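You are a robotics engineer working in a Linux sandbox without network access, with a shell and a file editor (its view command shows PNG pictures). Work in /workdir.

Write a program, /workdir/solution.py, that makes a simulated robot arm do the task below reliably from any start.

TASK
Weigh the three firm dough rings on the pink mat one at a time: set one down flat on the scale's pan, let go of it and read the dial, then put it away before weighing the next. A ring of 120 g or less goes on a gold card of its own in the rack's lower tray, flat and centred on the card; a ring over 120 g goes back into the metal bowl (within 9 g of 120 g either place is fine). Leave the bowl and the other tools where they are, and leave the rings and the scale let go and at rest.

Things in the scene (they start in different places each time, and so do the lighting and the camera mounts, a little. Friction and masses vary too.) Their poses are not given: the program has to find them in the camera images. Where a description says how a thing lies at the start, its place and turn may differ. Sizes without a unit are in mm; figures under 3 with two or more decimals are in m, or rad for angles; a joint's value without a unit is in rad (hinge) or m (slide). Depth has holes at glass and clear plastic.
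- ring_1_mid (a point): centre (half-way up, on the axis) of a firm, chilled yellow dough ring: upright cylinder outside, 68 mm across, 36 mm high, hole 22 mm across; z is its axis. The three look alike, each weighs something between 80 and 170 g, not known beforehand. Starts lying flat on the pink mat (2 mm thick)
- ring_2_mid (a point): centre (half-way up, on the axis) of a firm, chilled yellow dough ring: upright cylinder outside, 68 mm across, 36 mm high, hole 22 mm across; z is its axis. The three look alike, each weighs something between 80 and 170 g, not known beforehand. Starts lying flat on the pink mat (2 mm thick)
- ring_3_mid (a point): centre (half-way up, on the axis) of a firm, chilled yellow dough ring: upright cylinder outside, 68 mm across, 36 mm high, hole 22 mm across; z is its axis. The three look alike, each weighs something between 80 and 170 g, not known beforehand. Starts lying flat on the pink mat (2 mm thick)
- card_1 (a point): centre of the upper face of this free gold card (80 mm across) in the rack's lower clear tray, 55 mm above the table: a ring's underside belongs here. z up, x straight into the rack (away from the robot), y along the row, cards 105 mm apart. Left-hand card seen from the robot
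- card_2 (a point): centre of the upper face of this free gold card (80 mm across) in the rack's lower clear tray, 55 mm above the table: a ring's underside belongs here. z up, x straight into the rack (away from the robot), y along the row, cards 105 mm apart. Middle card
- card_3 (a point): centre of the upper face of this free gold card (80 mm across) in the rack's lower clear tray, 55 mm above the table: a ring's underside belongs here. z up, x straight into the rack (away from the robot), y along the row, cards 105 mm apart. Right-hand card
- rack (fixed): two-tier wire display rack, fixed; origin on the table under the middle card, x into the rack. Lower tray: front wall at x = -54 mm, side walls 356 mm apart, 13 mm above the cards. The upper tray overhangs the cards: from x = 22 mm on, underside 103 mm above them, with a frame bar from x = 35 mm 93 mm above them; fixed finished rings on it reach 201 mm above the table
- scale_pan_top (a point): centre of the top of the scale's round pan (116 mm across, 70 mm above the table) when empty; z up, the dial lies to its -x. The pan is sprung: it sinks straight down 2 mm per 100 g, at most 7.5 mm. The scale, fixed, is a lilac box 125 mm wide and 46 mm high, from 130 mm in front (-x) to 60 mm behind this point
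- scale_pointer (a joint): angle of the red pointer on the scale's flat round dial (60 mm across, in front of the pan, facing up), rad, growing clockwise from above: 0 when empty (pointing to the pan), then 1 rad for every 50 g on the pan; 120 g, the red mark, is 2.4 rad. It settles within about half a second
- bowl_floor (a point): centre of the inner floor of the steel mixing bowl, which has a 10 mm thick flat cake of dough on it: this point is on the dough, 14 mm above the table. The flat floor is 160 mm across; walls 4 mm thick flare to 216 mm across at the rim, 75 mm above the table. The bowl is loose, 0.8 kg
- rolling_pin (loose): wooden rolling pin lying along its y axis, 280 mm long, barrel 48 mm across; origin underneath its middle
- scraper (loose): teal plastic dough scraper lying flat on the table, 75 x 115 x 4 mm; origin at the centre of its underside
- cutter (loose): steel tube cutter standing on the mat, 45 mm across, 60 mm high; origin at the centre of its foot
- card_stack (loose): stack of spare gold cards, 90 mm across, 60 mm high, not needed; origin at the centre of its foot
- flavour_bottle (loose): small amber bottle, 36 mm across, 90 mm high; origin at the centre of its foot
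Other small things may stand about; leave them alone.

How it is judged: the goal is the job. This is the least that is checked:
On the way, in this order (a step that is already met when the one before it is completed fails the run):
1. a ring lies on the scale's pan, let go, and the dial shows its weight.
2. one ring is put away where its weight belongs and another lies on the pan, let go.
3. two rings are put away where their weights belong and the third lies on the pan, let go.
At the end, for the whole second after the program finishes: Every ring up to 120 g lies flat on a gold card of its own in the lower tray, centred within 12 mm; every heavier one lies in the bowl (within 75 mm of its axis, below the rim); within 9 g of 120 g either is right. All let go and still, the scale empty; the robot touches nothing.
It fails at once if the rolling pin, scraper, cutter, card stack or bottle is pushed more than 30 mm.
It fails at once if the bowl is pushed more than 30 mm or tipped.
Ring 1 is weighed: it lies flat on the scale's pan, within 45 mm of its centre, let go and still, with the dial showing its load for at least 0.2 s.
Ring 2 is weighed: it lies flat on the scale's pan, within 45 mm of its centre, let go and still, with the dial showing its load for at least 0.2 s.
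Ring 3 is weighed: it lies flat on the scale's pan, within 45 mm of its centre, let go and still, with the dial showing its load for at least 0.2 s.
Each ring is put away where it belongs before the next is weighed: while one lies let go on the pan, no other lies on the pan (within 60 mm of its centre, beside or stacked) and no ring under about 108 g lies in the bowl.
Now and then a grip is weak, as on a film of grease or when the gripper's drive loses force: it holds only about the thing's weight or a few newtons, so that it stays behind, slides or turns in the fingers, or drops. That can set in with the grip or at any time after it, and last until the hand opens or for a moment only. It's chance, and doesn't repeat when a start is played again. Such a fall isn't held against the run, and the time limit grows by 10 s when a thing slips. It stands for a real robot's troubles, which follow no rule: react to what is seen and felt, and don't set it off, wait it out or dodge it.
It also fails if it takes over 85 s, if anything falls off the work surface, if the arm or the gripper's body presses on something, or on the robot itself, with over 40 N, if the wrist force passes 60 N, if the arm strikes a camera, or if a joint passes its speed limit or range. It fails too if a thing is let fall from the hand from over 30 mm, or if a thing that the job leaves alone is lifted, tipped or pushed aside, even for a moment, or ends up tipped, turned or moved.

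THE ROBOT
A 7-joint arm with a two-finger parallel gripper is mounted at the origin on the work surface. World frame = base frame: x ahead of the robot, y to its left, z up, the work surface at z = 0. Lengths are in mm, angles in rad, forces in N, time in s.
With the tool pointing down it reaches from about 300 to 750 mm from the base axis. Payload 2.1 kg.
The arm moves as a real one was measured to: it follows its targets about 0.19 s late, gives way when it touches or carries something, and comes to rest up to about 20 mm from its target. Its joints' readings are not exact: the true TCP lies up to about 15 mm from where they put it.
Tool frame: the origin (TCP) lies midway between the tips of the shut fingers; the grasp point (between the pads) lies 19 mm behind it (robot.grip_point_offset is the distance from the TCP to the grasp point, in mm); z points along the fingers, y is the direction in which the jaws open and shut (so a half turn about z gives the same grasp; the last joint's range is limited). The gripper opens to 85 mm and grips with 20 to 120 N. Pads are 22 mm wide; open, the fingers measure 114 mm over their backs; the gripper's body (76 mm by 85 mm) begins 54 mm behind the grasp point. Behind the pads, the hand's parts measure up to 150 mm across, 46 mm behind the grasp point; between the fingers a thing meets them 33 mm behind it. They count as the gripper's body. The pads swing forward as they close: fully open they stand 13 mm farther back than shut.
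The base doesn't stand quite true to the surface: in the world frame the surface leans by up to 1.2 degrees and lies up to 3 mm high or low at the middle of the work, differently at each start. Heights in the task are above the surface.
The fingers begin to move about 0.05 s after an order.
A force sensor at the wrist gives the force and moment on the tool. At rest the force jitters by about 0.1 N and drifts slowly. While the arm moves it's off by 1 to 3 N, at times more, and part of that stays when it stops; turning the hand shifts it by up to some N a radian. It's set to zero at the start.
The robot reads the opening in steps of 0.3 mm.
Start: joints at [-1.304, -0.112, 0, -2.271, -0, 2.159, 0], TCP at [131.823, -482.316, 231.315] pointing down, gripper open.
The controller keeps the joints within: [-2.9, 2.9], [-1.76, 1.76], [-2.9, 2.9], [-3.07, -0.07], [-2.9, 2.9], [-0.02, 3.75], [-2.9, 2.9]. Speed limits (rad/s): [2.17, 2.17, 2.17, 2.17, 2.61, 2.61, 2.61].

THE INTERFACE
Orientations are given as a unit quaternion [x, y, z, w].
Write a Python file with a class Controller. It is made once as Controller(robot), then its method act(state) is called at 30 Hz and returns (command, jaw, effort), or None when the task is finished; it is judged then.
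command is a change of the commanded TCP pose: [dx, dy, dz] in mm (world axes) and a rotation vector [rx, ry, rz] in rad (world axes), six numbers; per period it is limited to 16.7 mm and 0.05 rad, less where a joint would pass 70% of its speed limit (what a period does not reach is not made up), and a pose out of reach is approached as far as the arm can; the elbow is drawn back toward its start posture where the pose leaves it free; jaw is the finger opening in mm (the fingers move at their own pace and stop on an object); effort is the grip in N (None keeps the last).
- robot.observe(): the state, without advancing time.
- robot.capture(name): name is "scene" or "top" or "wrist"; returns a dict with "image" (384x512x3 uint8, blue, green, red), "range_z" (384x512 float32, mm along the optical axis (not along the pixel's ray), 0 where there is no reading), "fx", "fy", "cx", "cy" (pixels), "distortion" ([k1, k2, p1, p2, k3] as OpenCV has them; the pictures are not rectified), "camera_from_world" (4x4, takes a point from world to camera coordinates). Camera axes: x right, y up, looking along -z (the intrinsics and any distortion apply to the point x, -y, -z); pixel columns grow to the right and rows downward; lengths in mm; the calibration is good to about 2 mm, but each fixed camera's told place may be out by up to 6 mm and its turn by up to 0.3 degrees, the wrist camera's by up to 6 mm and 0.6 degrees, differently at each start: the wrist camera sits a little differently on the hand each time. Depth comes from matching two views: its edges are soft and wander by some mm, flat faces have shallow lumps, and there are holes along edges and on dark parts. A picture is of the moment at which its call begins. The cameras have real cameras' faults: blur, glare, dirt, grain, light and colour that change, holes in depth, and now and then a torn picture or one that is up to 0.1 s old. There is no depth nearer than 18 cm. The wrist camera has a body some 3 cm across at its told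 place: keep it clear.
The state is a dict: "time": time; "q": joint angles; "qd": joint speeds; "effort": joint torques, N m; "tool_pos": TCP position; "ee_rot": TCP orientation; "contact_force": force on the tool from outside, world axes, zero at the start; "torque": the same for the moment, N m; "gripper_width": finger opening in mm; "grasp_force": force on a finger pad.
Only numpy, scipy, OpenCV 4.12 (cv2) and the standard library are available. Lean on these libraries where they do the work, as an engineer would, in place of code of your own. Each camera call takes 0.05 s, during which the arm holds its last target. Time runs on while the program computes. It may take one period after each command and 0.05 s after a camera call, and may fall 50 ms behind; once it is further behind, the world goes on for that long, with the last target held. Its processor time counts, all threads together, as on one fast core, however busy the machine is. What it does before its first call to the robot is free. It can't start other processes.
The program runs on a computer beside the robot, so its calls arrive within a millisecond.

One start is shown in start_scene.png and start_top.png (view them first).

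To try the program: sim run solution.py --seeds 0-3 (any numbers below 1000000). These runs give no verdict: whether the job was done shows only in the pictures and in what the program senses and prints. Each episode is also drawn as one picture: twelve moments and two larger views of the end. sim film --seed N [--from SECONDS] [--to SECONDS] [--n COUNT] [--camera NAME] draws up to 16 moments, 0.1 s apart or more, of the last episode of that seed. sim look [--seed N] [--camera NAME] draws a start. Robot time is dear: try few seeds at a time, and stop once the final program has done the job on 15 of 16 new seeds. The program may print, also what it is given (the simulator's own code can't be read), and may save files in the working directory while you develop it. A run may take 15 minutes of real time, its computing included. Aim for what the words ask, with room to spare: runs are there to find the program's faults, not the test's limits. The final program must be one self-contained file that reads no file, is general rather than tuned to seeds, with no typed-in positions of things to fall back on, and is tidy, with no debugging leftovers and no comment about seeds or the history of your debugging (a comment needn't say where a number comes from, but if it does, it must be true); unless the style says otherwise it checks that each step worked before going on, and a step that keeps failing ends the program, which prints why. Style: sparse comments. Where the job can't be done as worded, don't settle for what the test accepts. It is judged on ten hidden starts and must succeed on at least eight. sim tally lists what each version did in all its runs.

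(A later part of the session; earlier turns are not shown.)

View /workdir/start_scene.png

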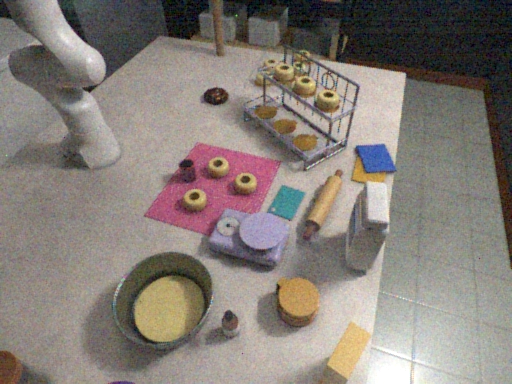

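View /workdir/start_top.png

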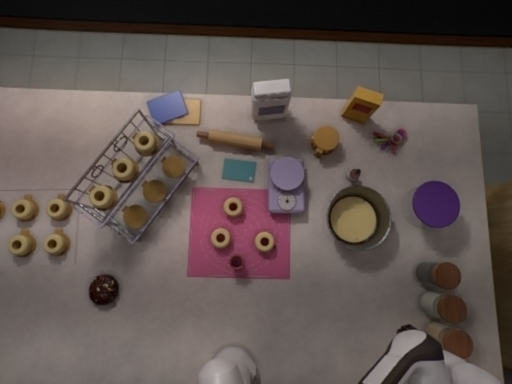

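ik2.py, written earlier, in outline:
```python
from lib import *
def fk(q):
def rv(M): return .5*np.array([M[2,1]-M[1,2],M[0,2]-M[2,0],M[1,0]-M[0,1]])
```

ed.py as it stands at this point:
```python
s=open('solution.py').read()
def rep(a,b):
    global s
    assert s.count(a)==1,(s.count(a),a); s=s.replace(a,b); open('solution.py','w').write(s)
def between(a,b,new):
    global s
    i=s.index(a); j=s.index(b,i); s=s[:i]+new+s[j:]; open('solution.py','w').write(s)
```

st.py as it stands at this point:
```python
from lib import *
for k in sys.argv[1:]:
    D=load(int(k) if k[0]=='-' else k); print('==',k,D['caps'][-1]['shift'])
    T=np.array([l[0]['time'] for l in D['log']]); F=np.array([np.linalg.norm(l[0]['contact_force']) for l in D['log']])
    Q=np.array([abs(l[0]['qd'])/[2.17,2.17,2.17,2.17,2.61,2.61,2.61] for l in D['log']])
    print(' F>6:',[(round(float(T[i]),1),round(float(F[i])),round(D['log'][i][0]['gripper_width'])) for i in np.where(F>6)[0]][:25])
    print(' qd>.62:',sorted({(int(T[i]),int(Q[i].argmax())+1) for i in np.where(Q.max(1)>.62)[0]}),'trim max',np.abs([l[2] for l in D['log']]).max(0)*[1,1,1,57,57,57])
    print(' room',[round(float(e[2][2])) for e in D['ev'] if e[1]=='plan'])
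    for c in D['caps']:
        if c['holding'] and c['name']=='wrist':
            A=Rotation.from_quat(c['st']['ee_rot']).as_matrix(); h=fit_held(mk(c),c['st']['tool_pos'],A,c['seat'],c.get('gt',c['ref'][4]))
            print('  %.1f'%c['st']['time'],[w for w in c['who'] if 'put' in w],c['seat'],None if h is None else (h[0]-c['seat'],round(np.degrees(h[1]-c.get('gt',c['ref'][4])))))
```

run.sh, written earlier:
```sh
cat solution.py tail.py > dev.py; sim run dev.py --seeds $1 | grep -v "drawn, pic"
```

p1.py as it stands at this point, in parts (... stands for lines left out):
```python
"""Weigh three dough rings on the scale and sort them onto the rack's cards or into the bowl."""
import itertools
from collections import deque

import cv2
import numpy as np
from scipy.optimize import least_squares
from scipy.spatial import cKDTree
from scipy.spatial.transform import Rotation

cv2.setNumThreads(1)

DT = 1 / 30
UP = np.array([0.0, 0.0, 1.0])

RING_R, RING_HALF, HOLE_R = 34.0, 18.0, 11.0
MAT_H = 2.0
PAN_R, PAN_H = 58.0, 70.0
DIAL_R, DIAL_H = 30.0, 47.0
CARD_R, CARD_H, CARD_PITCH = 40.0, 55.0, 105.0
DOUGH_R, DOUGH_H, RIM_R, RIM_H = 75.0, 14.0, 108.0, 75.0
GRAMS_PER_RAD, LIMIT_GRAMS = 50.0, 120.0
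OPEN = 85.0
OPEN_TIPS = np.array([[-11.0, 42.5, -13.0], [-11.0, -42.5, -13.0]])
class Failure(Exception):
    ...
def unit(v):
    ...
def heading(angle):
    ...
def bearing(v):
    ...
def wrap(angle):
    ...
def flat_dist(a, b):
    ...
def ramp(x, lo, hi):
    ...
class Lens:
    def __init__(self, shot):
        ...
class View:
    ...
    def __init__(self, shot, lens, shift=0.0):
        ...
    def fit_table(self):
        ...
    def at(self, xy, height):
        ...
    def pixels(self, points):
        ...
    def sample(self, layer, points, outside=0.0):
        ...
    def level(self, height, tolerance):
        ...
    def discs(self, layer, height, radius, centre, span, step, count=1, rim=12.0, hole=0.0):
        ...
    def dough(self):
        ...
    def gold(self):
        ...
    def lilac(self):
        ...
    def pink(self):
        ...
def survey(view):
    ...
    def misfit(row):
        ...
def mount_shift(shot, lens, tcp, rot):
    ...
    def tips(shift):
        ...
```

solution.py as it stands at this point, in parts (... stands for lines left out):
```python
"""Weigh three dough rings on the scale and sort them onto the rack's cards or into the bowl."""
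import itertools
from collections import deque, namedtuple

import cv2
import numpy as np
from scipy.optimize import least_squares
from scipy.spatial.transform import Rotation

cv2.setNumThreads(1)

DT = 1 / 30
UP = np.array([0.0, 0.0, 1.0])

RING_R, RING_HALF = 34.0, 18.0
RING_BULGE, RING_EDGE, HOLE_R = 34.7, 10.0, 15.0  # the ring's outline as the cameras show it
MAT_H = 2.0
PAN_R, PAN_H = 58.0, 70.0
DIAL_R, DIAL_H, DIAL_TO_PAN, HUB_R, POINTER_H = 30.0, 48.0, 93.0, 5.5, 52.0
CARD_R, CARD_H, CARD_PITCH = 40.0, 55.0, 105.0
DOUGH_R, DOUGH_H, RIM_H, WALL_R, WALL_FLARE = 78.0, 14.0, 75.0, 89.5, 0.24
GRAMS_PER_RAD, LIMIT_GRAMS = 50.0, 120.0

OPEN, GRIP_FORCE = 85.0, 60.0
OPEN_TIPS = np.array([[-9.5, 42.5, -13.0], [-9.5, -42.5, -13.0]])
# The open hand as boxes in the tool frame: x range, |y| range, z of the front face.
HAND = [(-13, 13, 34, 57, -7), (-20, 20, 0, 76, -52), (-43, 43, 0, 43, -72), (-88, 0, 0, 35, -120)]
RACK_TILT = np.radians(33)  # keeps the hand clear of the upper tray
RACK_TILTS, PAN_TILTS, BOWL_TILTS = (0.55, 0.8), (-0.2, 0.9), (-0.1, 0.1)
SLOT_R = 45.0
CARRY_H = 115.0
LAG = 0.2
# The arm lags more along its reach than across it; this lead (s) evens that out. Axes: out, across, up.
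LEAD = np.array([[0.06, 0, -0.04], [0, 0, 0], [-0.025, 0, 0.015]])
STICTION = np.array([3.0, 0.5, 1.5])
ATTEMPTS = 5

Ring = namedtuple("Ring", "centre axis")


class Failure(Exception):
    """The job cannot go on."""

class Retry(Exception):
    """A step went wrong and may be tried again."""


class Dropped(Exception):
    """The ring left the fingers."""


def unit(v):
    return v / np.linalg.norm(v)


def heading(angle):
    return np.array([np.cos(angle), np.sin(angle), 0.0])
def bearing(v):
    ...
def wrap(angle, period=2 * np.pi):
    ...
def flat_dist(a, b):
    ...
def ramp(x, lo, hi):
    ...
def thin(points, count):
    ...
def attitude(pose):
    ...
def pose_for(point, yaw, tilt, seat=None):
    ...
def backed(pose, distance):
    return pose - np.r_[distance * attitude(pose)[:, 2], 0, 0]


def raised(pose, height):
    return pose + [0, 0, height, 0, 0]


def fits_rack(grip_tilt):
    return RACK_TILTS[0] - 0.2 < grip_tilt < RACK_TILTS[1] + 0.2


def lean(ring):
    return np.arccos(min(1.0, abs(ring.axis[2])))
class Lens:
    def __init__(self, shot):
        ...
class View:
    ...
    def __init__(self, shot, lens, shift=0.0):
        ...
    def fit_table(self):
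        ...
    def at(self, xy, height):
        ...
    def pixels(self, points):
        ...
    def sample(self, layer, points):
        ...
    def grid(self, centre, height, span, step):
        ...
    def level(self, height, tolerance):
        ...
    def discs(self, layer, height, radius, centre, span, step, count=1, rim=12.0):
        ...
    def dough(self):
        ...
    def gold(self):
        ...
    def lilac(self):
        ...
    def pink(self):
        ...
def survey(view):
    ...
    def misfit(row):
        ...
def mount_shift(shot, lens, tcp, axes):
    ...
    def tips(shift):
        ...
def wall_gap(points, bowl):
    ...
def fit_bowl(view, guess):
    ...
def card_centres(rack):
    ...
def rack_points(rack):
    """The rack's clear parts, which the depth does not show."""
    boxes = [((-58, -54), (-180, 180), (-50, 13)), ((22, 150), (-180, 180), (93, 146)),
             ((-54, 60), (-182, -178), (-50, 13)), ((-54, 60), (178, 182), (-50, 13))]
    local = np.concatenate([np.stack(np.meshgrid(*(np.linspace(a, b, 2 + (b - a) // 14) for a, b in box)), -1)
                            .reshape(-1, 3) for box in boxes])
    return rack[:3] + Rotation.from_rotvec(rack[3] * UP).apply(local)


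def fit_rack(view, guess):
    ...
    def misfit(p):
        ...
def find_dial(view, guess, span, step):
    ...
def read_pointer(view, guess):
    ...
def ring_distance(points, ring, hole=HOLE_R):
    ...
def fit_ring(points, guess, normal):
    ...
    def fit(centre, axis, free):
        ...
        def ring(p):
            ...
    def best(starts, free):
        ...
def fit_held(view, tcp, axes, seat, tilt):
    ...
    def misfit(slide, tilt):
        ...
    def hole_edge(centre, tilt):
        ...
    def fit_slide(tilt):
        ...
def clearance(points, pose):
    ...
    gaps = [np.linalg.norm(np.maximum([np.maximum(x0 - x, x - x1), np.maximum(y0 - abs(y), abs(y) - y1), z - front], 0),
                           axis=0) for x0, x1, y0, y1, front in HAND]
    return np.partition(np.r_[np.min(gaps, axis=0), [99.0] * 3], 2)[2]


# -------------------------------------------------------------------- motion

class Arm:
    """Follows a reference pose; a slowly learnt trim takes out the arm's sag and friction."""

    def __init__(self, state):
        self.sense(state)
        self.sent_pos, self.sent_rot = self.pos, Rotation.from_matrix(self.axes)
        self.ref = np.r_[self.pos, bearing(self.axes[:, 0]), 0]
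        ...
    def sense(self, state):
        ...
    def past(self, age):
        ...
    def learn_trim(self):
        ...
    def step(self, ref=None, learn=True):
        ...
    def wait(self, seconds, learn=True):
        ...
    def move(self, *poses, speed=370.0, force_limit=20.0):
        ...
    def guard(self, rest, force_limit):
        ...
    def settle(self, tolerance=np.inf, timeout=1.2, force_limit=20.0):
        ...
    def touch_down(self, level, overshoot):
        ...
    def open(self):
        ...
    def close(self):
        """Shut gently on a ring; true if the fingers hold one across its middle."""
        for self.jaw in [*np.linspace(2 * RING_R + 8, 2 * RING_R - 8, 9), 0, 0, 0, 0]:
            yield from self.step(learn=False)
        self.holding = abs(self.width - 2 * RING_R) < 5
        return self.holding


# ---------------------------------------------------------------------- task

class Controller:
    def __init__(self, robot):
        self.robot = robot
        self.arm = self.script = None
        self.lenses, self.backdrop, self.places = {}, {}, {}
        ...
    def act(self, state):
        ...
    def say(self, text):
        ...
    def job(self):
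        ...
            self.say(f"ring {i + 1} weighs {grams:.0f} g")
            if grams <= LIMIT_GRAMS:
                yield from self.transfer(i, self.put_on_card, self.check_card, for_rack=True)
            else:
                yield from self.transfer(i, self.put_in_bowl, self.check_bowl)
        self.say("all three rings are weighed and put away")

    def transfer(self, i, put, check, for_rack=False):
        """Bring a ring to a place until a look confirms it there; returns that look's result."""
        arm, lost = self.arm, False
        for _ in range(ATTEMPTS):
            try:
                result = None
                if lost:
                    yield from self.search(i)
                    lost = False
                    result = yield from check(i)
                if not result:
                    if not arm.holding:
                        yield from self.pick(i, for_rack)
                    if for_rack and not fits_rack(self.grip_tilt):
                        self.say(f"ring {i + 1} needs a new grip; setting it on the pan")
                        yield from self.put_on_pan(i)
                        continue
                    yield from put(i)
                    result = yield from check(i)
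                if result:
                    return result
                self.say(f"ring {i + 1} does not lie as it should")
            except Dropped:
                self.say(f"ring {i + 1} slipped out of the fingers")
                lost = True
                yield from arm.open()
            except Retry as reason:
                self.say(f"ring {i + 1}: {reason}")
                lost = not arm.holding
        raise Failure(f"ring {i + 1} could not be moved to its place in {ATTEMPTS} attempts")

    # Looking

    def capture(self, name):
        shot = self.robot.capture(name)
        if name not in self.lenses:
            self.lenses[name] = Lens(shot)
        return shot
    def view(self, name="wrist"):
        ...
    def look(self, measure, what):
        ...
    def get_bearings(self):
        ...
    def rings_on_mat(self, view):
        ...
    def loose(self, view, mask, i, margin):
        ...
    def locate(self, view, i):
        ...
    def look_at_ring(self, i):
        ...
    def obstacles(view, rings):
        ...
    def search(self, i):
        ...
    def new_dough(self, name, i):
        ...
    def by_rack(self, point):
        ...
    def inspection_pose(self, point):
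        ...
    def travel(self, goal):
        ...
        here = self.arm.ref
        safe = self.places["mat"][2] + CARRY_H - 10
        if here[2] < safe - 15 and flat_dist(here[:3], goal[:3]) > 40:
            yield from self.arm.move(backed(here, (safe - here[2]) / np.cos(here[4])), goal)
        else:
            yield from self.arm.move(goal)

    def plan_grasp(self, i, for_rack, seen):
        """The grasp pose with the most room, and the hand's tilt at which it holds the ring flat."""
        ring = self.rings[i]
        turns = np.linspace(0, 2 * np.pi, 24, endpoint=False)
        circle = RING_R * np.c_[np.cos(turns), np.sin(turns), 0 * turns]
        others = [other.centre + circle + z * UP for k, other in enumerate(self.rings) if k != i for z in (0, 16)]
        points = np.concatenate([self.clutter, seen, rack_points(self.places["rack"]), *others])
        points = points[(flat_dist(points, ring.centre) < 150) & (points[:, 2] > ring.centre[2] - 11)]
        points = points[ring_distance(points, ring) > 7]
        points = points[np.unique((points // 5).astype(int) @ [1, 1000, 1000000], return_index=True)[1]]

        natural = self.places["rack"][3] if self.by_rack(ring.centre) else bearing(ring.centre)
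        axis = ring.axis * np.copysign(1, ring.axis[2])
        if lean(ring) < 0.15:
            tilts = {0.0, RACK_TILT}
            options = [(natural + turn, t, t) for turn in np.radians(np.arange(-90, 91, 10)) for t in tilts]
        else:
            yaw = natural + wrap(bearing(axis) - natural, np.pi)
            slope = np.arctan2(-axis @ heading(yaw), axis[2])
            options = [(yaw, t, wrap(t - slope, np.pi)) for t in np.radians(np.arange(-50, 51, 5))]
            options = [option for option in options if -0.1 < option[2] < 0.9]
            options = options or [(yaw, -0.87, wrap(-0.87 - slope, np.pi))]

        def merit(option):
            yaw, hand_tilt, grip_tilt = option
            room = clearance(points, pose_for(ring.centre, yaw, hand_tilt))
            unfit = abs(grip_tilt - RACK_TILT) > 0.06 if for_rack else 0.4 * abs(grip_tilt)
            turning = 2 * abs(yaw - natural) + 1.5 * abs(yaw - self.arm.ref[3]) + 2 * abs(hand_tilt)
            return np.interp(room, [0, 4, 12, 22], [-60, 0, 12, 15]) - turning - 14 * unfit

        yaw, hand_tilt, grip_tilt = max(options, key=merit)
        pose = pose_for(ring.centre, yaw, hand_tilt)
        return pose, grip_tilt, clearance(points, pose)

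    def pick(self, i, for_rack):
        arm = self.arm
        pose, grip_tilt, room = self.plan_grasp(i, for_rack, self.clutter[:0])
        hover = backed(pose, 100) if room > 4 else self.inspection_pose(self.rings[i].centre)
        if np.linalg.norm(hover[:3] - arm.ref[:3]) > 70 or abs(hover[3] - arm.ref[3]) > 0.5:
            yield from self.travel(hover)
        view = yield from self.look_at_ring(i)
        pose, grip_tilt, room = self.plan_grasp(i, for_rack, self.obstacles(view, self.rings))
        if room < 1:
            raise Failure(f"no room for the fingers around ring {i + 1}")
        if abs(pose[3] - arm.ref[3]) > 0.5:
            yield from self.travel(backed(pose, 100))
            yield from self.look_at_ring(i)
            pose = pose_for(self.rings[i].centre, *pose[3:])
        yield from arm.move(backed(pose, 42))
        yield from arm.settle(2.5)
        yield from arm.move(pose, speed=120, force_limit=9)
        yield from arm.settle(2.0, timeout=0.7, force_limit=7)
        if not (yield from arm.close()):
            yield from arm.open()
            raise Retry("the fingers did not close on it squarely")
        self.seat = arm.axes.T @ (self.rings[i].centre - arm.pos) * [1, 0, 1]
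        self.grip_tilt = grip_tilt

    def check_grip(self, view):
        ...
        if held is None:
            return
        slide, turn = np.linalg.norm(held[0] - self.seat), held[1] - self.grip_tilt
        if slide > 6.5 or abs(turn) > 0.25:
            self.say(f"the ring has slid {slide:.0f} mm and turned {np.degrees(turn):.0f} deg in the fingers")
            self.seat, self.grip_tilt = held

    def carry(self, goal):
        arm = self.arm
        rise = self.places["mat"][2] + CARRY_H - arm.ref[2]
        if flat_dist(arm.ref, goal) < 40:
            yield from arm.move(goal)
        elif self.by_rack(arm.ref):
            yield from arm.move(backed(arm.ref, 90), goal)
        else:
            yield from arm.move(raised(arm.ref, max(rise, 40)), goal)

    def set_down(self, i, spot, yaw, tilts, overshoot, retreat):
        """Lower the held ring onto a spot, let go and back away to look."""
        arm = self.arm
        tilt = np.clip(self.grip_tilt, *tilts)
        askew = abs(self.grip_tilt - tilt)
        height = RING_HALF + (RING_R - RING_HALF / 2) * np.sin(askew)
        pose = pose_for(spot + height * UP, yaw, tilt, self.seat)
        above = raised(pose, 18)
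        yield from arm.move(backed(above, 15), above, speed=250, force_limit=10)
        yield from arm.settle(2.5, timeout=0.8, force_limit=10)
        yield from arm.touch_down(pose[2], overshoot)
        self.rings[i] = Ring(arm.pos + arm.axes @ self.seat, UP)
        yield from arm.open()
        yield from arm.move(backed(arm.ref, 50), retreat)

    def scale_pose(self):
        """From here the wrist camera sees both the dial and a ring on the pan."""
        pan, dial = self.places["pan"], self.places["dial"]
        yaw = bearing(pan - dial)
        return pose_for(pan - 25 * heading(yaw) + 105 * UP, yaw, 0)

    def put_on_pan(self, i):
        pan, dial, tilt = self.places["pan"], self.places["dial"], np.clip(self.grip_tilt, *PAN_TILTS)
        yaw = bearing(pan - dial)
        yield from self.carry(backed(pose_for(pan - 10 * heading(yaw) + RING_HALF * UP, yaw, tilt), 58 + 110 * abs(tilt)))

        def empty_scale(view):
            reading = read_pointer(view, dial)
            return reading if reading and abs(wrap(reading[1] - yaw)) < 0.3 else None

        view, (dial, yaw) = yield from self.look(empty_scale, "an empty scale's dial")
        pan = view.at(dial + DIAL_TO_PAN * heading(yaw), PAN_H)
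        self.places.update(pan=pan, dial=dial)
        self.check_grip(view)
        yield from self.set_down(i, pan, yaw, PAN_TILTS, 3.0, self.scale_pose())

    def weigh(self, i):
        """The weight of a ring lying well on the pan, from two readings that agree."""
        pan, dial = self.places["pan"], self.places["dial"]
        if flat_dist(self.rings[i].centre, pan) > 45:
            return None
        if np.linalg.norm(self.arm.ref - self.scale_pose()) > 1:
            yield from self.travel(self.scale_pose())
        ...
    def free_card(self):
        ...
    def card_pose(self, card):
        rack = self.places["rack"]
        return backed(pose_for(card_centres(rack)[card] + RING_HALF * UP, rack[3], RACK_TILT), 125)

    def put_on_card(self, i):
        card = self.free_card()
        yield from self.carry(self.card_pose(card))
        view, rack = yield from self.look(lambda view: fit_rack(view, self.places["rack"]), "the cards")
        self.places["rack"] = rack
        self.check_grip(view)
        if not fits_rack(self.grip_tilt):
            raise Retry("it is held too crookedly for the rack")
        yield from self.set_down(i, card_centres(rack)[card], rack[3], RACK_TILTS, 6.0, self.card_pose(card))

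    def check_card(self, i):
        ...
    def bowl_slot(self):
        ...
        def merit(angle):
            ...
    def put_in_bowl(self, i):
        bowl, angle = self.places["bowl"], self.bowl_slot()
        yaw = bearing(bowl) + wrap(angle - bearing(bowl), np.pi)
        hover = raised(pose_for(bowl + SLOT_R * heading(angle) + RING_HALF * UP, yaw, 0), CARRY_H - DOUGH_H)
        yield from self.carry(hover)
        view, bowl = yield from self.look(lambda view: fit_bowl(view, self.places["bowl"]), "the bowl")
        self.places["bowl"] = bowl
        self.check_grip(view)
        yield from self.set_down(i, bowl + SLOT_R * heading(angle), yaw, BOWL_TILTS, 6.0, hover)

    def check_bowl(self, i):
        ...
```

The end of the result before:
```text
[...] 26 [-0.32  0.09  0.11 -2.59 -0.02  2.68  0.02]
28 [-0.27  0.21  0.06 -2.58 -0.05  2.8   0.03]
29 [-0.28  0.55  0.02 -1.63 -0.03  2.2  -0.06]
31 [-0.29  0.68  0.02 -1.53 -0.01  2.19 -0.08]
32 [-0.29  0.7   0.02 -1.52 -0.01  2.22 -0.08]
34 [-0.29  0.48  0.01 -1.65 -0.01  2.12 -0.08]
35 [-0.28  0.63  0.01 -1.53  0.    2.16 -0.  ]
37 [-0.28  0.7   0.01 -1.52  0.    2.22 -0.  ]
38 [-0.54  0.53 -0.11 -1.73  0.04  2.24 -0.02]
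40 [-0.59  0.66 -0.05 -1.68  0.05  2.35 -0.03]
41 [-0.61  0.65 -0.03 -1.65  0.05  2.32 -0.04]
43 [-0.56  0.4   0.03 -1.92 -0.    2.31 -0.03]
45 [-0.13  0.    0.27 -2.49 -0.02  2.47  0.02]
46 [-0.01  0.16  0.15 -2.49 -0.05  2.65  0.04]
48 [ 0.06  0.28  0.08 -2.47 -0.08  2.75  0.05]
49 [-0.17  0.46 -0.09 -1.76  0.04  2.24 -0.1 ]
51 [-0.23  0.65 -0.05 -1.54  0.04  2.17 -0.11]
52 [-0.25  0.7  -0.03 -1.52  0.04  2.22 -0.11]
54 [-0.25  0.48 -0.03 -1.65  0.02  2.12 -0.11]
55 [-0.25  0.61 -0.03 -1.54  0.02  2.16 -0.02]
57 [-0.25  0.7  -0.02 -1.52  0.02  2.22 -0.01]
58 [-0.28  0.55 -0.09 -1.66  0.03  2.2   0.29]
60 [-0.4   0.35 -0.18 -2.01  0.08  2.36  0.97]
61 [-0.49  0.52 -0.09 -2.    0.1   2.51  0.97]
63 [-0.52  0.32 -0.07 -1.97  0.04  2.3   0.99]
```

```bash
cd /workdir; cat > ik3.py <<'E'
from ik2 import *
from multiprocessing import Pool
W=np.array([0,0,1,0,1,0,0])
def go(q,a,b,T,hold=0):
    mx=0
    for u in np.r_[np.linspace(0,1,int(T*30)),[1]*int(hold*30)]:
        r=a+(b-a)*(1-np.cos(np.pi*u))/2; q0=q; q=ik(q,r[:3],attitude(r),1,W); mx=max(mx,(abs(q-q0)*30/LIM).max())
    return q,mx
pan=np.array([675,-160,92.]); p0=pose_for(pan,bearing(pan),0)
q1,_=go(Q0,np.r_[131.8,-482.3,231.3,-1.304,0],p0,3,3)
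RACKS=[(545,270,48),(545,290,60),(520,250,52),(590,256,55),(560,304,45)]
def ev(args):
    th,card,psi=args; t=np.radians(th); a=pose_for(pan,bearing(pan),t); q2,_=go(q1,p0,a,1,1); q2,_=go(q2,a,raised(a,40),.5); a=raised(a,40); out=[]
    for x,y,head in RACKS:
        rack=np.r_[x,y,62,np.radians(head)]; c=card_centres(rack)[card]+18*UP
        b=pose_for(c,rack[3]-np.radians(psi),t); h=backed(b,110)
        q3,m=go(q2,a,h,flat_dist(a,h)*1.57/370,.6); q4,m2=go(q3,h,b,.8,1); q5,m3=go(q4,b,h,.7,.7); q6,m4=go(q5,h,np.r_[470,0,110,0,0],1.5)
        J3,J4=fk(q3)[2],fk(q4)[2]; d=(b-h)[:3]/1000; E=J4[:3]-(J3[:3]+np.cross(J3[3:].T,d).T)
        R=rack_points(rack); R=R[R[:,2]>100]
        out.append([m,max(m2,m3),m4,np.linalg.norm(E[:2])*6,q4[5],min(clearance(R,b),clearance(R,raised(b,18)))])
    o=np.array(out); return args,np.r_[o.max(0)[:5],o[:,5].min()]
if __name__=='__main__':
    with Pool(4) as p:
        for a,r in p.map(ev,[(th,card,psi) for card in (0,1,2) for th in (22,26,30,38,43,48) for psi in (-30,-15,0,12,24)]): print(a,r)
E
OMP_NUM_THREADS=1 python3 ik3.py
```

```text
(22, 0, -30) [0.58 0.34 0.73 1.15 2.87 0.  ]
(22, 0, -15) [0.48 0.39 0.59 1.14 2.99 0.  ]
(22, 0, 0) [0.36 0.43 0.42 1.14 3.1  3.74]
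(22, 0, 12) [0.3  0.43 0.25 1.12 3.17 1.78]
(22, 0, 24) [0.3  0.71 0.26 1.38 3.14 0.  ]
(26, 0, -30) [0.74 0.37 0.83 1.17 2.94 0.  ]
(26, 0, -15) [0.69 0.42 0.7  1.19 3.09 4.38]
(26, 0, 0) [0.59 0.53 0.54 1.33 3.21 8.67]
(26, 0, 12) [0.44 0.8  0.35 1.11 3.29 6.69]
(26, 0, 24) [0.33 1.91 0.34 2.27 3.25 0.  ]
(30, 0, -30) [1.07 0.82 0.98 1.64 3.06 0.  ]
(30, 0, -15) [1.29 1.16 0.81 1.93 3.23 9.14]
(30, 0, 0) [ 2.1   4.05  0.54  2.54  3.37 13.92]
(30, 0, 12) [3.2  3.26 0.55 2.27 3.36 9.41]
(30, 0, 24) [1.   8.36 0.47 3.38 3.43 4.26]
(38, 0, -30) [0.88 0.67 0.96 1.69 3.2  5.1 ]
(38, 0, -15) [ 0.81  1.    0.84  1.96  3.41 16.65]
(38, 0, 0) [ 0.66  1.25  8.46  2.13  3.63 24.31]
(38, 0, 12) [ 0.45  1.03  9.97  1.96  3.68 19.28]
(38, 0, 24) [0.59 1.66 2.3  1.9  3.7  9.95]
(43, 0, -30) [1.19 0.61 1.66 1.75 3.27 9.88]
(43, 0, -15) [ 1.76  0.74  2.66  1.58  3.84 20.6 ]
(43, 0, 0) [ 0.42  0.65 16.29  1.54  3.79 30.58]
(43, 0, 12) [ 0.3   0.5  19.51  1.12  3.85 23.31]
(43, 0, 24) [ 0.37  0.48  4.25  1.18  3.85 15.13]
(48, 0, -30) [ 1.16  0.25  1.67  1.62  4.28 14.23]
(48, 0, -15) [ 0.6   0.39  3.97  1.26  3.92 25.91]
(48, 0, 0) [ 0.34  0.41 11.21  1.13  3.94 36.79]
(48, 0, 12) [ 0.3   0.45 22.73  0.9   4.01 29.11]
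(48, 0, 24) [ 0.35  0.44  6.2   0.91  4.01 19.16]
(22, 1, -30) [0.66 0.3  0.77 1.1  2.76 0.  ]
(22, 1, -15) [0.55 0.34 0.64 1.07 2.89 1.34]
(22, 1, 0) [0.41 0.38 0.5  1.05 3.   3.74]
(22, 1, 12) [0.28 0.4  0.35 1.04 3.08 2.2 ]
(22, 1, 24) [0.28 0.39 0.17 1.02 3.12 0.  ]
(26, 1, -30) [0.75 0.32 0.85 1.12 2.82 0.  ]
(26, 1, -15) [0.68 0.38 0.74 1.09 2.98 4.15]
(26, 1, 0) [0.58 0.43 0.6  1.09 3.1  8.67]
(26, 1, 12) [0.43 0.46 0.46 1.1  3.19 5.32]
(26, 1, 24) [0.29 0.42 0.24 1.01 3.24 1.22]
(30, 1, -30) [0.96 0.55 0.93 1.36 2.9  1.02]
(30, 1, -15) [0.99 0.82 0.8  1.51 3.09 8.33]
(30, 1, 0) [ 1.13  1.2   0.8   1.81  3.23 13.92]
(30, 1, 12) [ 1.29  4.67  0.72  1.77  3.32 10.15]
(30, 1, 24) [0.76 3.27 0.38 1.25 3.36 3.9 ]
(38, 1, -30) [1.05 0.49 1.52 1.47 3.01 6.95]
(38, 1, -15) [ 0.94  0.67  1.45  1.56  3.25 16.92]
(38, 1, 0) [ 0.83  1.04  0.8   1.79  3.44 24.31]
(38, 1, 12) [ 0.62  1.17 16.89  2.28  3.57 18.7 ]
(38, 1, 24) [  0.51   0.8  478.65   1.6    3.62   9.83]
(43, 1, -30) [1.15 0.46 1.53 1.53 3.06 8.11]
(43, 1, -15) [ 1.02  0.62  1.16  1.64  3.34 21.31]
(43, 1, 0) [ 0.7   0.68  2.17  1.56  3.63 30.58]
(43, 1, 12) [ 0.38  0.73 20.54  1.5   3.73 24.15]
(43, 1, 24) [ 0.32  0.45 23.17  0.91  3.78 12.98]
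(48, 1, -30) [ 3.97  0.3   1.01  1.9   4.54 13.68]
(48, 1, -15) [ 2.4   0.28  1.76  1.73  4.21 25.45]
(48, 1, 0) [ 0.6   0.39  7.98  1.14  3.79 36.79]
(48, 1, 12) [ 0.33  0.39 10.72  1.03  3.88 27.76]
(48, 1, 24) [  0.3    0.42 146.     0.79   3.93  18.42]
(22, 2, -30) [0.79 0.26 0.78 1.09 2.62 0.  ]
(22, 2, -15) [0.66 0.29 0.65 1.04 2.77 0.  ]
(22, 2, 0) [0.51 0.33 0.52 1.01 2.88 3.74]
(22, 2, 12) [0.35 0.35 0.39 0.98 2.96 1.34]
(22, 2, 24) [0.23 0.35 0.24 0.93 3.02 0.  ]
(26, 2, -30) [0.85 0.27 0.85 1.1  2.67 0.  ]
(26, 2, -15) [0.73 0.32 0.74 1.06 2.84 4.92]
(26, 2, 0) [0.59 0.36 0.61 1.05 2.98 8.67]
(26, 2, 12) [0.45 0.38 0.47 1.05 3.06 6.26]
(26, 2, 24) [0.29 0.38 0.3  0.96 3.14 0.  ]
(30, 2, -30) [1.   0.28 0.93 1.19 2.72 0.  ]
(30, 2, -15) [0.94 0.39 0.82 1.18 2.92 8.58]
(30, 2, 0) [ 0.87  0.61  0.67  1.31  3.09 13.92]
(30, 2, 12) [ 0.8   0.81  0.53  1.49  3.18 10.67]
(30, 2, 24) [0.57 0.85 0.4  1.25 3.25 3.55]
(38, 2, -30) [1.28 0.33 1.09 1.41 2.81 6.01]
(38, 2, -15) [ 1.15  0.47  2.23  1.36  3.06 16.68]
(38, 2, 0) [ 0.97  0.64  1.24  1.37  3.28 24.31]
(38, 2, 12) [ 0.82  0.86  0.75  1.48  3.4  19.3 ]
(38, 2, 24) [ 0.52  1.03  1.36  1.63  3.49 10.59]
(43, 2, -30) [ 1.48  0.33  1.2   1.49  2.84 10.45]
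(43, 2, -15) [ 1.26  0.46  1.37  1.45  3.13 21.2 ]
(43, 2, 0) [ 0.95  0.61  1.24  1.43  3.39 30.58]
(43, 2, 12) [ 0.68  0.81  1.05  1.58  3.54 23.25]
(43, 2, 24) [ 0.34  0.57  7.36  1.15  3.65 14.21]
(48, 2, -30) [ 3.57  0.33  1.3   1.58  2.87 14.65]
(48, 2, -15) [ 5.25  0.44  0.95  1.79  4.27 26.37]
(48, 2, 0) [ 4.38  0.59  1.62  1.33  3.86 36.79]
(48, 2, 12) [ 0.61  0.67  4.94  1.26  3.69 28.71]
(48, 2, 24) [ 0.28  0.38 13.8   0.92  3.8  18.54]
```

```bash
cd /workdir; python3 - <<'E'
from ed import *
between("RACK_TILT = ","SLOT_R",'''RACK_TILT = np.radians(25)  # clears the upper tray; much more would straighten the wrist into its singularity
RACK_TILTS, PAN_TILTS, BOWL_TILTS, MAT_TILTS = (0.42, 0.47), (-0.1, 0.47), (-0.1, 0.1), (-0.6, 0.4)
''')
rep("(-43, 43, 0, 43, -72)","(-39, 39, 0, 43, -72)")
rep("((22, 150), (-180, 180), (93, 146)),\n             ","((22, 150), (-180, 180), (103, 146)),\n             ((35, 40), (-180, 180), (93, 98)), ")
rep("ATTEMPTS = 5\n",'''# The arm's links as modified Denavit-Hartenberg (a, d, alpha in quarter turns).
LINKS = [(0, 333, 0), (0, 0, -1), (0, 316, 1), (82.5, 0, 1), (-82.5, 384, -1), (0, 0, 1), (88, 0, 1)]
JOINT_SPEEDS = np.array([2.17, 2.17, 2.17, 2.17, 2.61, 2.61, 2.61])
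ATTEMPTS = 6
''')
rep('''def unit(v):''','''class Weakened(Exception):
    """The grip gave way just as the ring was lifted."""


def unit(v):''')
between("def fits_rack","def lean",'''def askew(grip_tilt, tilts):
    """How far from flat a held ring stays when the hand may only tilt within a range."""
    return grip_tilt - np.clip(grip_tilt, *tilts)


''')
between("class Arm:","# ---------------------------------------------------------------------- task",'''def jacobian(q, tcp):
    """Tool speed (m/s, rad/s) for each joint's speed."""
    origin, axes, columns = np.zeros(3), np.eye(3), []
    for (a, d, alpha), angle in zip(LINKS, q):
        origin = origin + a * axes[:, 0]
        axes = axes @ Rotation.from_euler("XZ", [alpha * np.pi / 2, angle]).as_matrix()
        origin = origin + d * axes[:, 2]
        columns.append(np.r_[np.cross(axes[:, 2], tcp - origin) / 1000, axes[:, 2]])
    return np.transpose(columns)


class Arm:
    """Follows a reference pose; a slowly learnt trim takes out the arm's sag and friction."""

    def __init__(self, state):
        self.sense(state)
        self.sent_pos, self.sent_rot = self.pos, Rotation.from_matrix(self.axes)
        self.ref = np.r_[self.pos, bearing(self.axes[:, 0]), 0]
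        self.trim, self.slack, self.velocity = np.zeros(6), np.zeros(3), np.zeros(3)
        self.trail = deque([(self.time, self.ref)], maxlen=24)
        self.jaw, self.holding, self.lift_off = OPEN, False, None

    def sense(self, state):
        self.time, self.q = state["time"], state["q"]
        self.width, self.squeeze = state["gripper_width"], state["grasp_force"]
        self.pos, self.force = np.array(state["tool_pos"]), np.array(state["contact_force"])
        self.axes = Rotation.from_quat(state["ee_rot"]).as_matrix()

    def past(self, age):
        times, poses = zip(*self.trail)
        return np.array([np.interp(self.time - age, times, column) for column in np.transpose(poses)])

    def learn_trim(self):
        due = self.past(LAG)
        rate = (self.past(0) - self.past(2 * LAG)) / (2 * LAG)
        speed = np.linalg.norm(rate[:3])
        error = due[:3] - self.pos
        error -= rate[:3] * (error @ rate[:3]) / (speed ** 2 + 40.0 ** 2)
        turn = Rotation.from_matrix(attitude(due) @ self.axes.T).as_rotvec()
        calm = 1 / (1 + (speed / 200) ** 2 + (np.linalg.norm(rate[3:]) / 0.2) ** 2)
        self.trim = self.trim + calm * DT * np.r_[2.0 * error, 1.5 * turn]
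        if np.linalg.norm(error) > 90 or np.linalg.norm(self.trim[:3]) > 150:
            raise Failure("the arm does not follow its targets")

    def step(self, ref=None, learn=True):
        if learn:
            self.learn_trim()
        ref = self.ref if ref is None else ref
        frame = Rotation.from_rotvec(bearing(ref) * UP).as_matrix()
        advance = np.clip((ref - self.ref)[:3] @ frame, -15, 15)
        self.velocity += 0.6 * (advance / DT - self.velocity)
        self.slack = np.clip(self.slack + 0.6 * advance, -STICTION, STICTION)
        self.ref = ref
        self.trail.append((self.time, ref))
        move = ref[:3] + self.trim[:3] + frame @ (LEAD @ self.velocity + self.slack) - self.sent_pos
        rot = Rotation.from_rotvec(self.trim[3:]) * Rotation.from_matrix(attitude(ref))
        turn = (rot * self.sent_rot.inv()).as_rotvec()
        share = min(1, 16.5 / (np.linalg.norm(move) + 1e-9), 0.049 / (np.linalg.norm(turn) + 1e-9),
                    0.66 / (self.joint_load(move, turn) + 1e-9))
        self.sent_pos, self.sent_rot = self.sent_pos + share * move, Rotation.from_rotvec(share * turn) * self.sent_rot
        yield share * np.r_[move, turn], self.jaw, GRIP_FORCE
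        self.feel_grip()

    def joint_load(self, move, turn):
        """Share of its speed limit that the busiest joint needs to make a change in one period."""
        speeds = np.linalg.lstsq(jacobian(self.q, self.pos), np.r_[move / 1000, turn] / DT, rcond=None)[0]
        return np.max(abs(speeds) / JOINT_SPEEDS)

    def feel_grip(self):
        if not self.holding:
            return
        if self.width < 25:
            self.holding = False
            raise Dropped
        if self.lift_off is not None and np.linalg.norm(self.pos - self.lift_off) > 12:
            self.lift_off = None
        if self.lift_off is not None and self.squeeze < GRIP_FORCE / 3:
            self.lift_off = None
            raise Weakened

    def wait(self, seconds, ref=None, learn=True):
        for _ in range(round(seconds / DT)):
            yield from self.step(ref, learn)

    def move(self, *poses, speed=380.0, force_limit=20.0):
        """Pass through poses, rounding the corners and slowing where a joint would go too fast."""
        start, rest = self.ref, self.force
        legs = np.diff([start, *poses], axis=0)
        length, turn = np.linalg.norm(legs[:, :3], axis=1), np.linalg.norm(legs[:, 3:], axis=1)
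        spans = np.max([1.57 * length / speed, np.sqrt(length / 280), 1.2 * turn, np.sqrt(turn) + DT], axis=0)
        begins = np.r_[0, np.cumsum(spans[:-1] - 0.35 * np.minimum(spans[:-1], spans[1:]))]

        def pose_at(t):
            return start + (1 - np.cos(np.pi * np.clip((t - begins) / spans, 0, 1))) / 2 @ legs

        t = 0.0
        while t < (begins + spans).max():
            ahead = pose_at(t + DT)
            turning = Rotation.from_matrix(attitude(ahead) @ attitude(self.ref).T).as_rotvec()
            t += DT / np.clip(self.joint_load((ahead - self.ref)[:3], turning) / 0.52, 1, 6)
            yield from self.step(pose_at(t))
            yield from self.guard(rest, force_limit)

    def guard(self, rest, force_limit):
        """Back away from an unexpected touch."""
        if np.linalg.norm(self.force - rest) > force_limit:
            yield from self.wait(0.4, self.past(2.5 * LAG), learn=False)
            raise Retry("the hand touched something")

    def settle(self, tolerance=np.inf, timeout=1.2, force_limit=20.0):
        """Wait until the arm is still and within a tolerance (tool axes) of its reference."""
        rest, recent = self.force, deque(maxlen=4)
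        for _ in range(round(timeout / DT)):
            recent.append(self.pos)
            still = len(recent) == 4 and np.linalg.norm(recent[-1] - recent[0]) < 1.3
            if still and np.all(abs((self.pos - self.ref[:3]) @ self.axes) < tolerance):
                return
            yield from self.step()
            yield from self.guard(rest, force_limit)

    def touch_down(self, level, overshoot):
        """Creep down until something bears the hand up, or to a little below the expected level."""
        rest = self.force[2]
        forces = deque([rest] * 2, maxlen=2)
        while self.pos[2] > level - overshoot and self.ref[2] > level - overshoot - 20 and min(forces) < rest + 3:
            speed = 26 + 4 * max(0, self.ref[2] - level - 4)
            yield from self.step(raised(self.ref, -speed * DT), learn=False)
            forces.append(self.force[2])
        yield from self.step(raised(self.ref, 3), learn=False)

    def open(self):
        self.jaw, self.holding = OPEN, False
        for _ in range(45):
            yield from self.step(learn=False)
            if self.width > OPEN - 3:
                return

    def close(self):
        """Shut gently on a ring and check that the fingers have it across its middle."""
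        for self.jaw in [*np.linspace(2 * RING_R + 8, 2 * RING_R - 8, 9), 0, 0, 0, 0]:
            yield from self.step(learn=False)
        if abs(self.width - 2 * RING_R) > 6:
            yield from self.open()
            raise Retry("the fingers did not close on it squarely")
        self.holding, self.lift_off = True, self.pos


''')
between("    def transfer(","    # Looking",'''    def transfer(self, i, put, check, for_rack=False):
        """Bring a ring to a place until a look confirms it there; returns that look's result."""
        arm, lost = self.arm, False
        for _ in range(ATTEMPTS):
            try:
                if lost:
                    yield from self.search(i)
                    lost = False
                    if result := (yield from check(i)):
                        return result
                if not arm.holding:
                    yield from self.pick(i, for_rack)
                if abs(askew(self.grip_tilt, PAN_TILTS)) > 0.45:
                    self.say(f"ring {i + 1} must be laid flat first; setting it on the mat")
                    yield from self.put_on_mat(i)
                elif for_rack and abs(askew(self.grip_tilt, RACK_TILTS)) > 0.25:
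                    self.say(f"ring {i + 1} needs a new grip for the rack; setting it on the pan")
                    yield from self.put_on_pan(i)
                else:
                    yield from put(i)
                    if result := (yield from check(i)):
                        return result
                    self.say(f"ring {i + 1} does not lie as it should")
            except Dropped:
                self.say(f"ring {i + 1} slipped out of the fingers")
                lost = True
                yield from arm.open()
            except Retry as reason:
                self.say(f"ring {i + 1}: {reason}")
                lost = not arm.holding
        raise Failure(f"ring {i + 1} could not be moved to its place in {ATTEMPTS} attempts")

''')
between("        if lean(ring) < 0.15:","    def pick(",'''        if lean(ring) < 0.15:
            options = [(natural + turn, t, t) for turn in np.radians(np.arange(-90, 91, 10)) for t in (0.0, RACK_TILT)]
        else:
            yaw = natural + wrap(bearing(axis) - natural, np.pi)
            slope = np.arctan2(-axis @ heading(yaw), axis[2])
            options = [(yaw, t, wrap(t - slope, np.pi)) for t in np.linspace(-0.7, RACK_TILT, 14)]

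        def merit(option):
            yaw, hand_tilt, grip_tilt = option
            pose = pose_for(ring.centre, yaw, hand_tilt)
            room = np.interp(clearance(points, pose), [0, 4, 12, 22], [-60, 0, 12, 15])
            turning = 2 * abs(yaw - natural) + 1.5 * abs(yaw - self.arm.ref[3]) + 2 * abs(hand_tilt)
            unfit = 25 * abs(askew(grip_tilt, RACK_TILTS if for_rack else BOWL_TILTS))
            overreach = max(0, np.hypot(*backed(pose, 280)[:2]) - 730)
            return room - turning - unfit - overreach

        yaw, hand_tilt, grip_tilt = max(options, key=merit)
        pose = pose_for(ring.centre, yaw, hand_tilt)
        return pose, grip_tilt, clearance(points, pose)

''')
between("        yield from arm.move(backed(pose, 42))","        self.seat = arm.axes.T",'''        yield from arm.move(backed(pose, 42))
        yield from arm.settle((5, 2.5, 12))
        yield from arm.move(pose, speed=120, force_limit=9)
        yield from arm.settle((3.5, 3, 3), timeout=0.7, force_limit=7)
        yield from arm.close()
''')
between("    def carry(","    def scale_pose",'''    def carry(self, goal):
        """Lift the held ring and take it to a pose, gripping anew if the grip gives way at lift-off."""
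        arm, start = self.arm, self.arm.ref
        if self.by_rack(start):
            lifted = backed(raised(start, 12), 90)
        else:
            lifted = raised(start, max(self.places["mat"][2] + CARRY_H - start[2], 40))
        path = [goal] if flat_dist(start, goal) < 40 and arm.lift_off is None else [lifted, goal]
        for _ in range(ATTEMPTS):
            try:
                yield from arm.move(*path)
                return
            except Weakened:
                self.say("the grip is weak; gripping anew")
                yield from arm.wait(0.6, start, learn=False)
                yield from arm.open()
                yield from arm.close()
        raise Failure("the gripper keeps losing its force")

    def set_down(self, i, spot, yaw, tilts, retreat, tolerance=(5, 4, 6), overshoot=6.0):
        """Lower the held ring onto a spot, let go and back away to look."""
        arm = self.arm
        slant = askew(self.grip_tilt, tilts)
        # A slanting ring lands on its edge and topples forward or back about it.
        edge = Rotation.from_rotvec(slant * heading(yaw + np.pi / 2)).apply(
            np.copysign(RING_R, slant) * heading(yaw) - RING_HALF * UP)
        centre = spot + np.copysign(RING_R, slant) * heading(yaw) - edge
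        pose = pose_for(centre, yaw, self.grip_tilt - slant, self.seat)
        above = raised(pose, 18)
        yield from arm.move(backed(above, 15), above, speed=250, force_limit=10)
        yield from arm.settle(tolerance, timeout=1.0, force_limit=10)
        yield from arm.touch_down(pose[2], overshoot)
        self.rings[i] = Ring(arm.pos + arm.axes @ self.seat, UP)
        yield from arm.open()
        yield from arm.move(backed(arm.ref, 50), retreat)

    def put_on_mat(self, i):
        """Lay the held ring on the emptiest part of the mat."""
        mat = self.places["mat"]
        spots = mat + [(x, y, 0) for x in range(-90, 91, 15) for y in range(-135, 136, 15)]
        spot = max(spots, key=lambda spot: flat_dist(self.surroundings(i), spot).min())
        yaw, tilt = bearing(spot), np.clip(self.grip_tilt, *MAT_TILTS)
        yield from self.carry(raised(pose_for(spot, yaw, tilt), CARRY_H + 25))
        view, _ = yield from self.look(lambda view: True, "the mat")
        self.check_grip(view)
        yield from self.set_down(i, view.at(spot, MAT_H), yaw, MAT_TILTS, self.inspection_pose(spot))

''')
between("        turns = np.linspace(0, 2 * np.pi, 24, endpoint=False)\n        circle","        points = points[(flat_dist","        points = np.concatenate([self.surroundings(i), seen])\n")
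rep("    def plan_grasp(",'''    def surroundings(self, i):
        """Points of everything known to stand about, but for one ring."""
        circle = RING_R * np.array([heading(angle) for angle in np.radians(np.arange(0, 360, 15))])
        others = [ring.centre + circle + z * UP for k, ring in enumerate(self.rings) if k != i for z in (0, 16)]
        return np.concatenate([self.clutter, rack_points(self.places["rack"]), *others])

    def plan_grasp(''')
rep("        spot = max(spots, key=lambda spot: flat_dist(self.surroundings(i), spot).min())","        spot = spots[cKDTree(self.surroundings(i)[:, :2]).query(spots[:, :2])[0].argmax()]")
rep("from scipy.spatial.transform","from scipy.spatial import cKDTree\nfrom scipy.spatial.transform")
rep("PAN_TILTS, 3.0, self.scale_pose())","PAN_TILTS, self.scale_pose(), overshoot=3.0)")
rep("RACK_TILTS, 6.0, self.card_pose(card))","RACK_TILTS, self.card_pose(card), (2, 2, 4))")
rep("BOWL_TILTS, 6.0, hover)","BOWL_TILTS, hover, (3, 3, 6))")
rep("if not fits_rack(self.grip_tilt):","if abs(askew(self.grip_tilt, RACK_TILTS)) > 0.25:")
rep("rack[3], RACK_TILT), 125)","rack[3], RACK_TILT), 120)")
rep("> 7.5 or","> 8 or")
E
python3 - <<'E'
from solution import *
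# sign check: a ring gripped flat at tilt g, carried at tilt t, must touch down on its lowest edge
for g,t in ((.8,.47),(-.5,-.1)):
    yaw=.3; A=attitude(np.r_[0,0,0,yaw,t]); axis=A@np.array([np.sin(g),0,-np.cos(g)]); slant=g-t
    R=Rotation.from_rotvec(slant*heading(yaw+np.pi/2)); print(axis.round(3),R.apply(UP).round(3),R.apply(np.copysign(34,slant)*heading(yaw)-18*UP).round(1))
E
sh run.sh 4-7;  python3 st.py -4 -3 -2 -1
```

```text
[0.31  0.096 0.946] [0.31  0.096 0.946] [ 25.2   7.8 -28. ]
[-0.372 -0.115  0.921] [-0.372 -0.115  0.921] [-23.2  -7.2 -29.8]
seed 4: ran (57.24 s, 0.23 s of it while the program computed)
  peaks (forces smoothed over 0.04 s; joint_speed as a share of its limit): {'wrist_N': 6.38, 'joint_speed': 0.59}
  printed:
    r/1799223838_24729.pkl
     11.5 s  ring 1 weighs 123 g
     18.9 s  ring 1 lies in the bowl, 46 mm off its axis
     28.1 s  ring 2 weighs 115 g
     37.1 s  ring 2 lies on card 3, 5.3 mm off its centre
     46.4 s  ring 3 weighs 100 g
     55.8 s  ring 3 lies on card 2, 4.4 mm off its centre
     55.8 s  all three rings are weighed and put away
seed 5: ran (60.19 s, 0.21 s of it while the program computed)
  peaks (forces smoothed over 0.04 s; joint_speed as a share of its limit): {'wrist_N': 7.79, 'joint_speed': 0.63}
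  printed:
    r/1799223838_24731.pkl
     11.1 s  ring 3 weighs 131 g
     21.4 s  ring 3 lies in the bowl, 48 mm off its axis
     30.3 s  ring 1 weighs 117 g
     40.0 s  ring 1 lies on card 3, 3.7 mm off its centre
     49.7 s  ring 2 weighs 156 g
     58.8 s  ring 2 lies in the bowl, 45 mm off its axis
     58.8 s  all three rings are weighed and put away
seed 6: ran (55.5 s, 0.15 s of it while the program computed)
  peaks (forces smoothed over 0.04 s; joint_speed as a share of its limit): {'wrist_N': 7.1, 'joint_speed': 0.6}
  printed:
    r/1799223838_24733.pkl
     11.6 s  ring 2 weighs 159 g
     19.3 s  ring 2 lies in the bowl, 48 mm off its axis
     28.9 s  ring 3 weighs 154 g
     36.2 s  ring 3 lies in the bowl, 47 mm off its axis
     46.8 s  ring 1 weighs 156 g
     54.1 s  ring 1 lies in the bowl, 46 mm off its axis
     54.1 s  all three rings are weighed and put away
seed 7: ran (56.87 s, 0.22 s of it while the program computed)
  peaks (forces smoothed over 0.04 s; joint_speed as a share of its limit): {'wrist_N': 7.68, 'joint_speed': 0.6}
  printed:
    r/1799223838_24730.pkl
     11.7 s  ring 1 weighs 146 g
     19.6 s  ring 1 lies in the bowl, 45 mm off its axis
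     29.0 s  ring 2 weighs 89 g
     38.2 s  ring 2 lies on card 3, 2.6 mm off its centre
     48.0 s  ring 3 weighs 139 g
     55.4 s  ring 3 lies in the bowl, 47 mm off its axis
     55.4 s  all three rings are weighed and put away
4 run
== -4 [ 1.3 -0.7 -5.6]
 F>6: [(6.0, 8, 67), (22.5, 7, 67), (35.3, 8, 65), (40.8, 9, 69), (40.8, 6, 67)]
 qd>.62: [] trim max [7.7 7.  9.9 1.2 1.1 1.1]
 room [25, 22, 99, 42, 31, 32, 99, 99, 22, 26, 99, 99]
  8.1 ['put_on_pan'] [  0.9  -0.  -15.9] (array([-2.6,  0. ,  0.4]), 0)
  15.8 ['put_in_bowl'] [ -3.1   0.  -17.8] (array([-4.8,  0. , -1.2]), 0)
  24.6 ['put_on_pan'] [  0.3  -0.  -15.1] (array([-1.3,  0. ,  0.3]), 0)
  33.5 ['put_on_card'] [ -1.   -0.  -12.3] (array([-1.6,  0. , -0. ]), 0)
  43.0 ['put_on_pan'] [ -0.7  -0.  -16.5] (array([-1.1,  0. ,  0.7]), 0)
  52.0 ['put_on_card'] [ -0.9   0.  -12.4] (array([-2.3, -0. , -3.5]), 0)
== -3 [ 0.4 -2.3  1.4]
 F>6: [(6.5, 26, 67), (23.3, 15, 69), (23.4, 7, 67), (42.1, 14, 69), (42.1, 7, 68), (54.0, 9, 65)]
 qd>.62: [] trim max [9.9 5.8 9.7 1.1 1.3 1.1]
 room [31, 23, 99, 99, 49, 52, 99, 44, 40, 43, 99, 29]
  8.3 ['put_on_pan'] [  1.2  -0.  -14.5] (array([-1.3,  0. ,  0.9]), 0)
  15.9 ['put_in_bowl'] [ -3.7   0.  -17.9] (array([-4.1,  0. , -0.7]), 0)
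  25.5 ['put_on_pan'] [ -1.7  -0.  -13.9] (array([0.4, 0. , 0.7]), 0)
  34.5 ['put_on_card'] [ -0.9   0.  -12.6] (array([-1.1, -0. , -4.2]), 0)
  44.5 ['put_on_pan'] [ -1.   -0.  -16.4] (array([0.3, 0. , 0.7]), 0)
  52.4 ['put_in_bowl'] [ -4.   -0.  -18.6] (array([-4.3,  0. , -1.6]), 0)
== -2 [ 4.5  0.9 -3.4]
 F>6: [(6.0, 25, 67), (24.9, 16, 67), (43.8, 28, 67)]
 qd>.62: [(31, 7)] trim max [8.4 5.8 8.7 1.5 1.2 1.1]
 room [25, 20, 22, 26, 27, 23, 20, 21, 24, 29, 20, 23]
  7.7 ['put_on_pan'] [ -0.1  -0.  -15.5] (array([-0.8,  0. ,  4. ]), 0)
  17.7 ['put_in_bowl'] [  1.1   0.  -17.5] (array([-0.4, -0. ,  2.7]), 0)
  26.9 ['put_on_pan'] [  0.7  -0.  -14.2] (array([0.1, 0. , 3.6]), 0)
  36.2 ['put_on_card'] [ -0.9   0.  -14.8] (array([-0.4, -0. ,  0.4]), 0)
  46.4 ['put_on_pan'] [ -0.9   0.  -16.3] (array([ 0. , -0. ,  3.2]), 0)
  55.2 ['put_in_bowl'] [  1.1   0.  -18. ] (array([-2.2, -0. ,  2.2]), 0)
== -1 [-0.4  1.2  3.2]
 F>6: [(23.3, 11, 69), (23.4, 7, 67), (40.7, 15, 67)]
 qd>.62: [] trim max [10.   6.9  7.4  1.1  1.5  1.1]
 room [22, 24, 99, 99, 59, 53, 99, 99, 27, 21, 99, 99]
  8.1 ['put_on_pan'] [ -0.4  -0.  -15.8] (array([-1.1,  0. ,  2.1]), 0)
  15.8 ['put_in_bowl'] [ -3.5   0.  -17.7] (array([-4.1,  0. , -0.2]), 0)
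  25.5 ['put_on_pan'] [ -1.2  -0.  -13.7] (array([0.7, 0. , 2.9]), 0)
  33.3 ['put_in_bowl'] [ -3.6  -0.  -18.2] (array([-4.2,  0. ,  1. ]), 0)
  43.4 ['put_on_pan'] [ -0.5  -0.  -16.3] (array([-0.2,  0. ,  2.3]), 0)
  51.2 ['put_in_bowl'] [ -3.6  -0.  -17.9] (array([-2.7,  0. ,  1.5]), 0)
```

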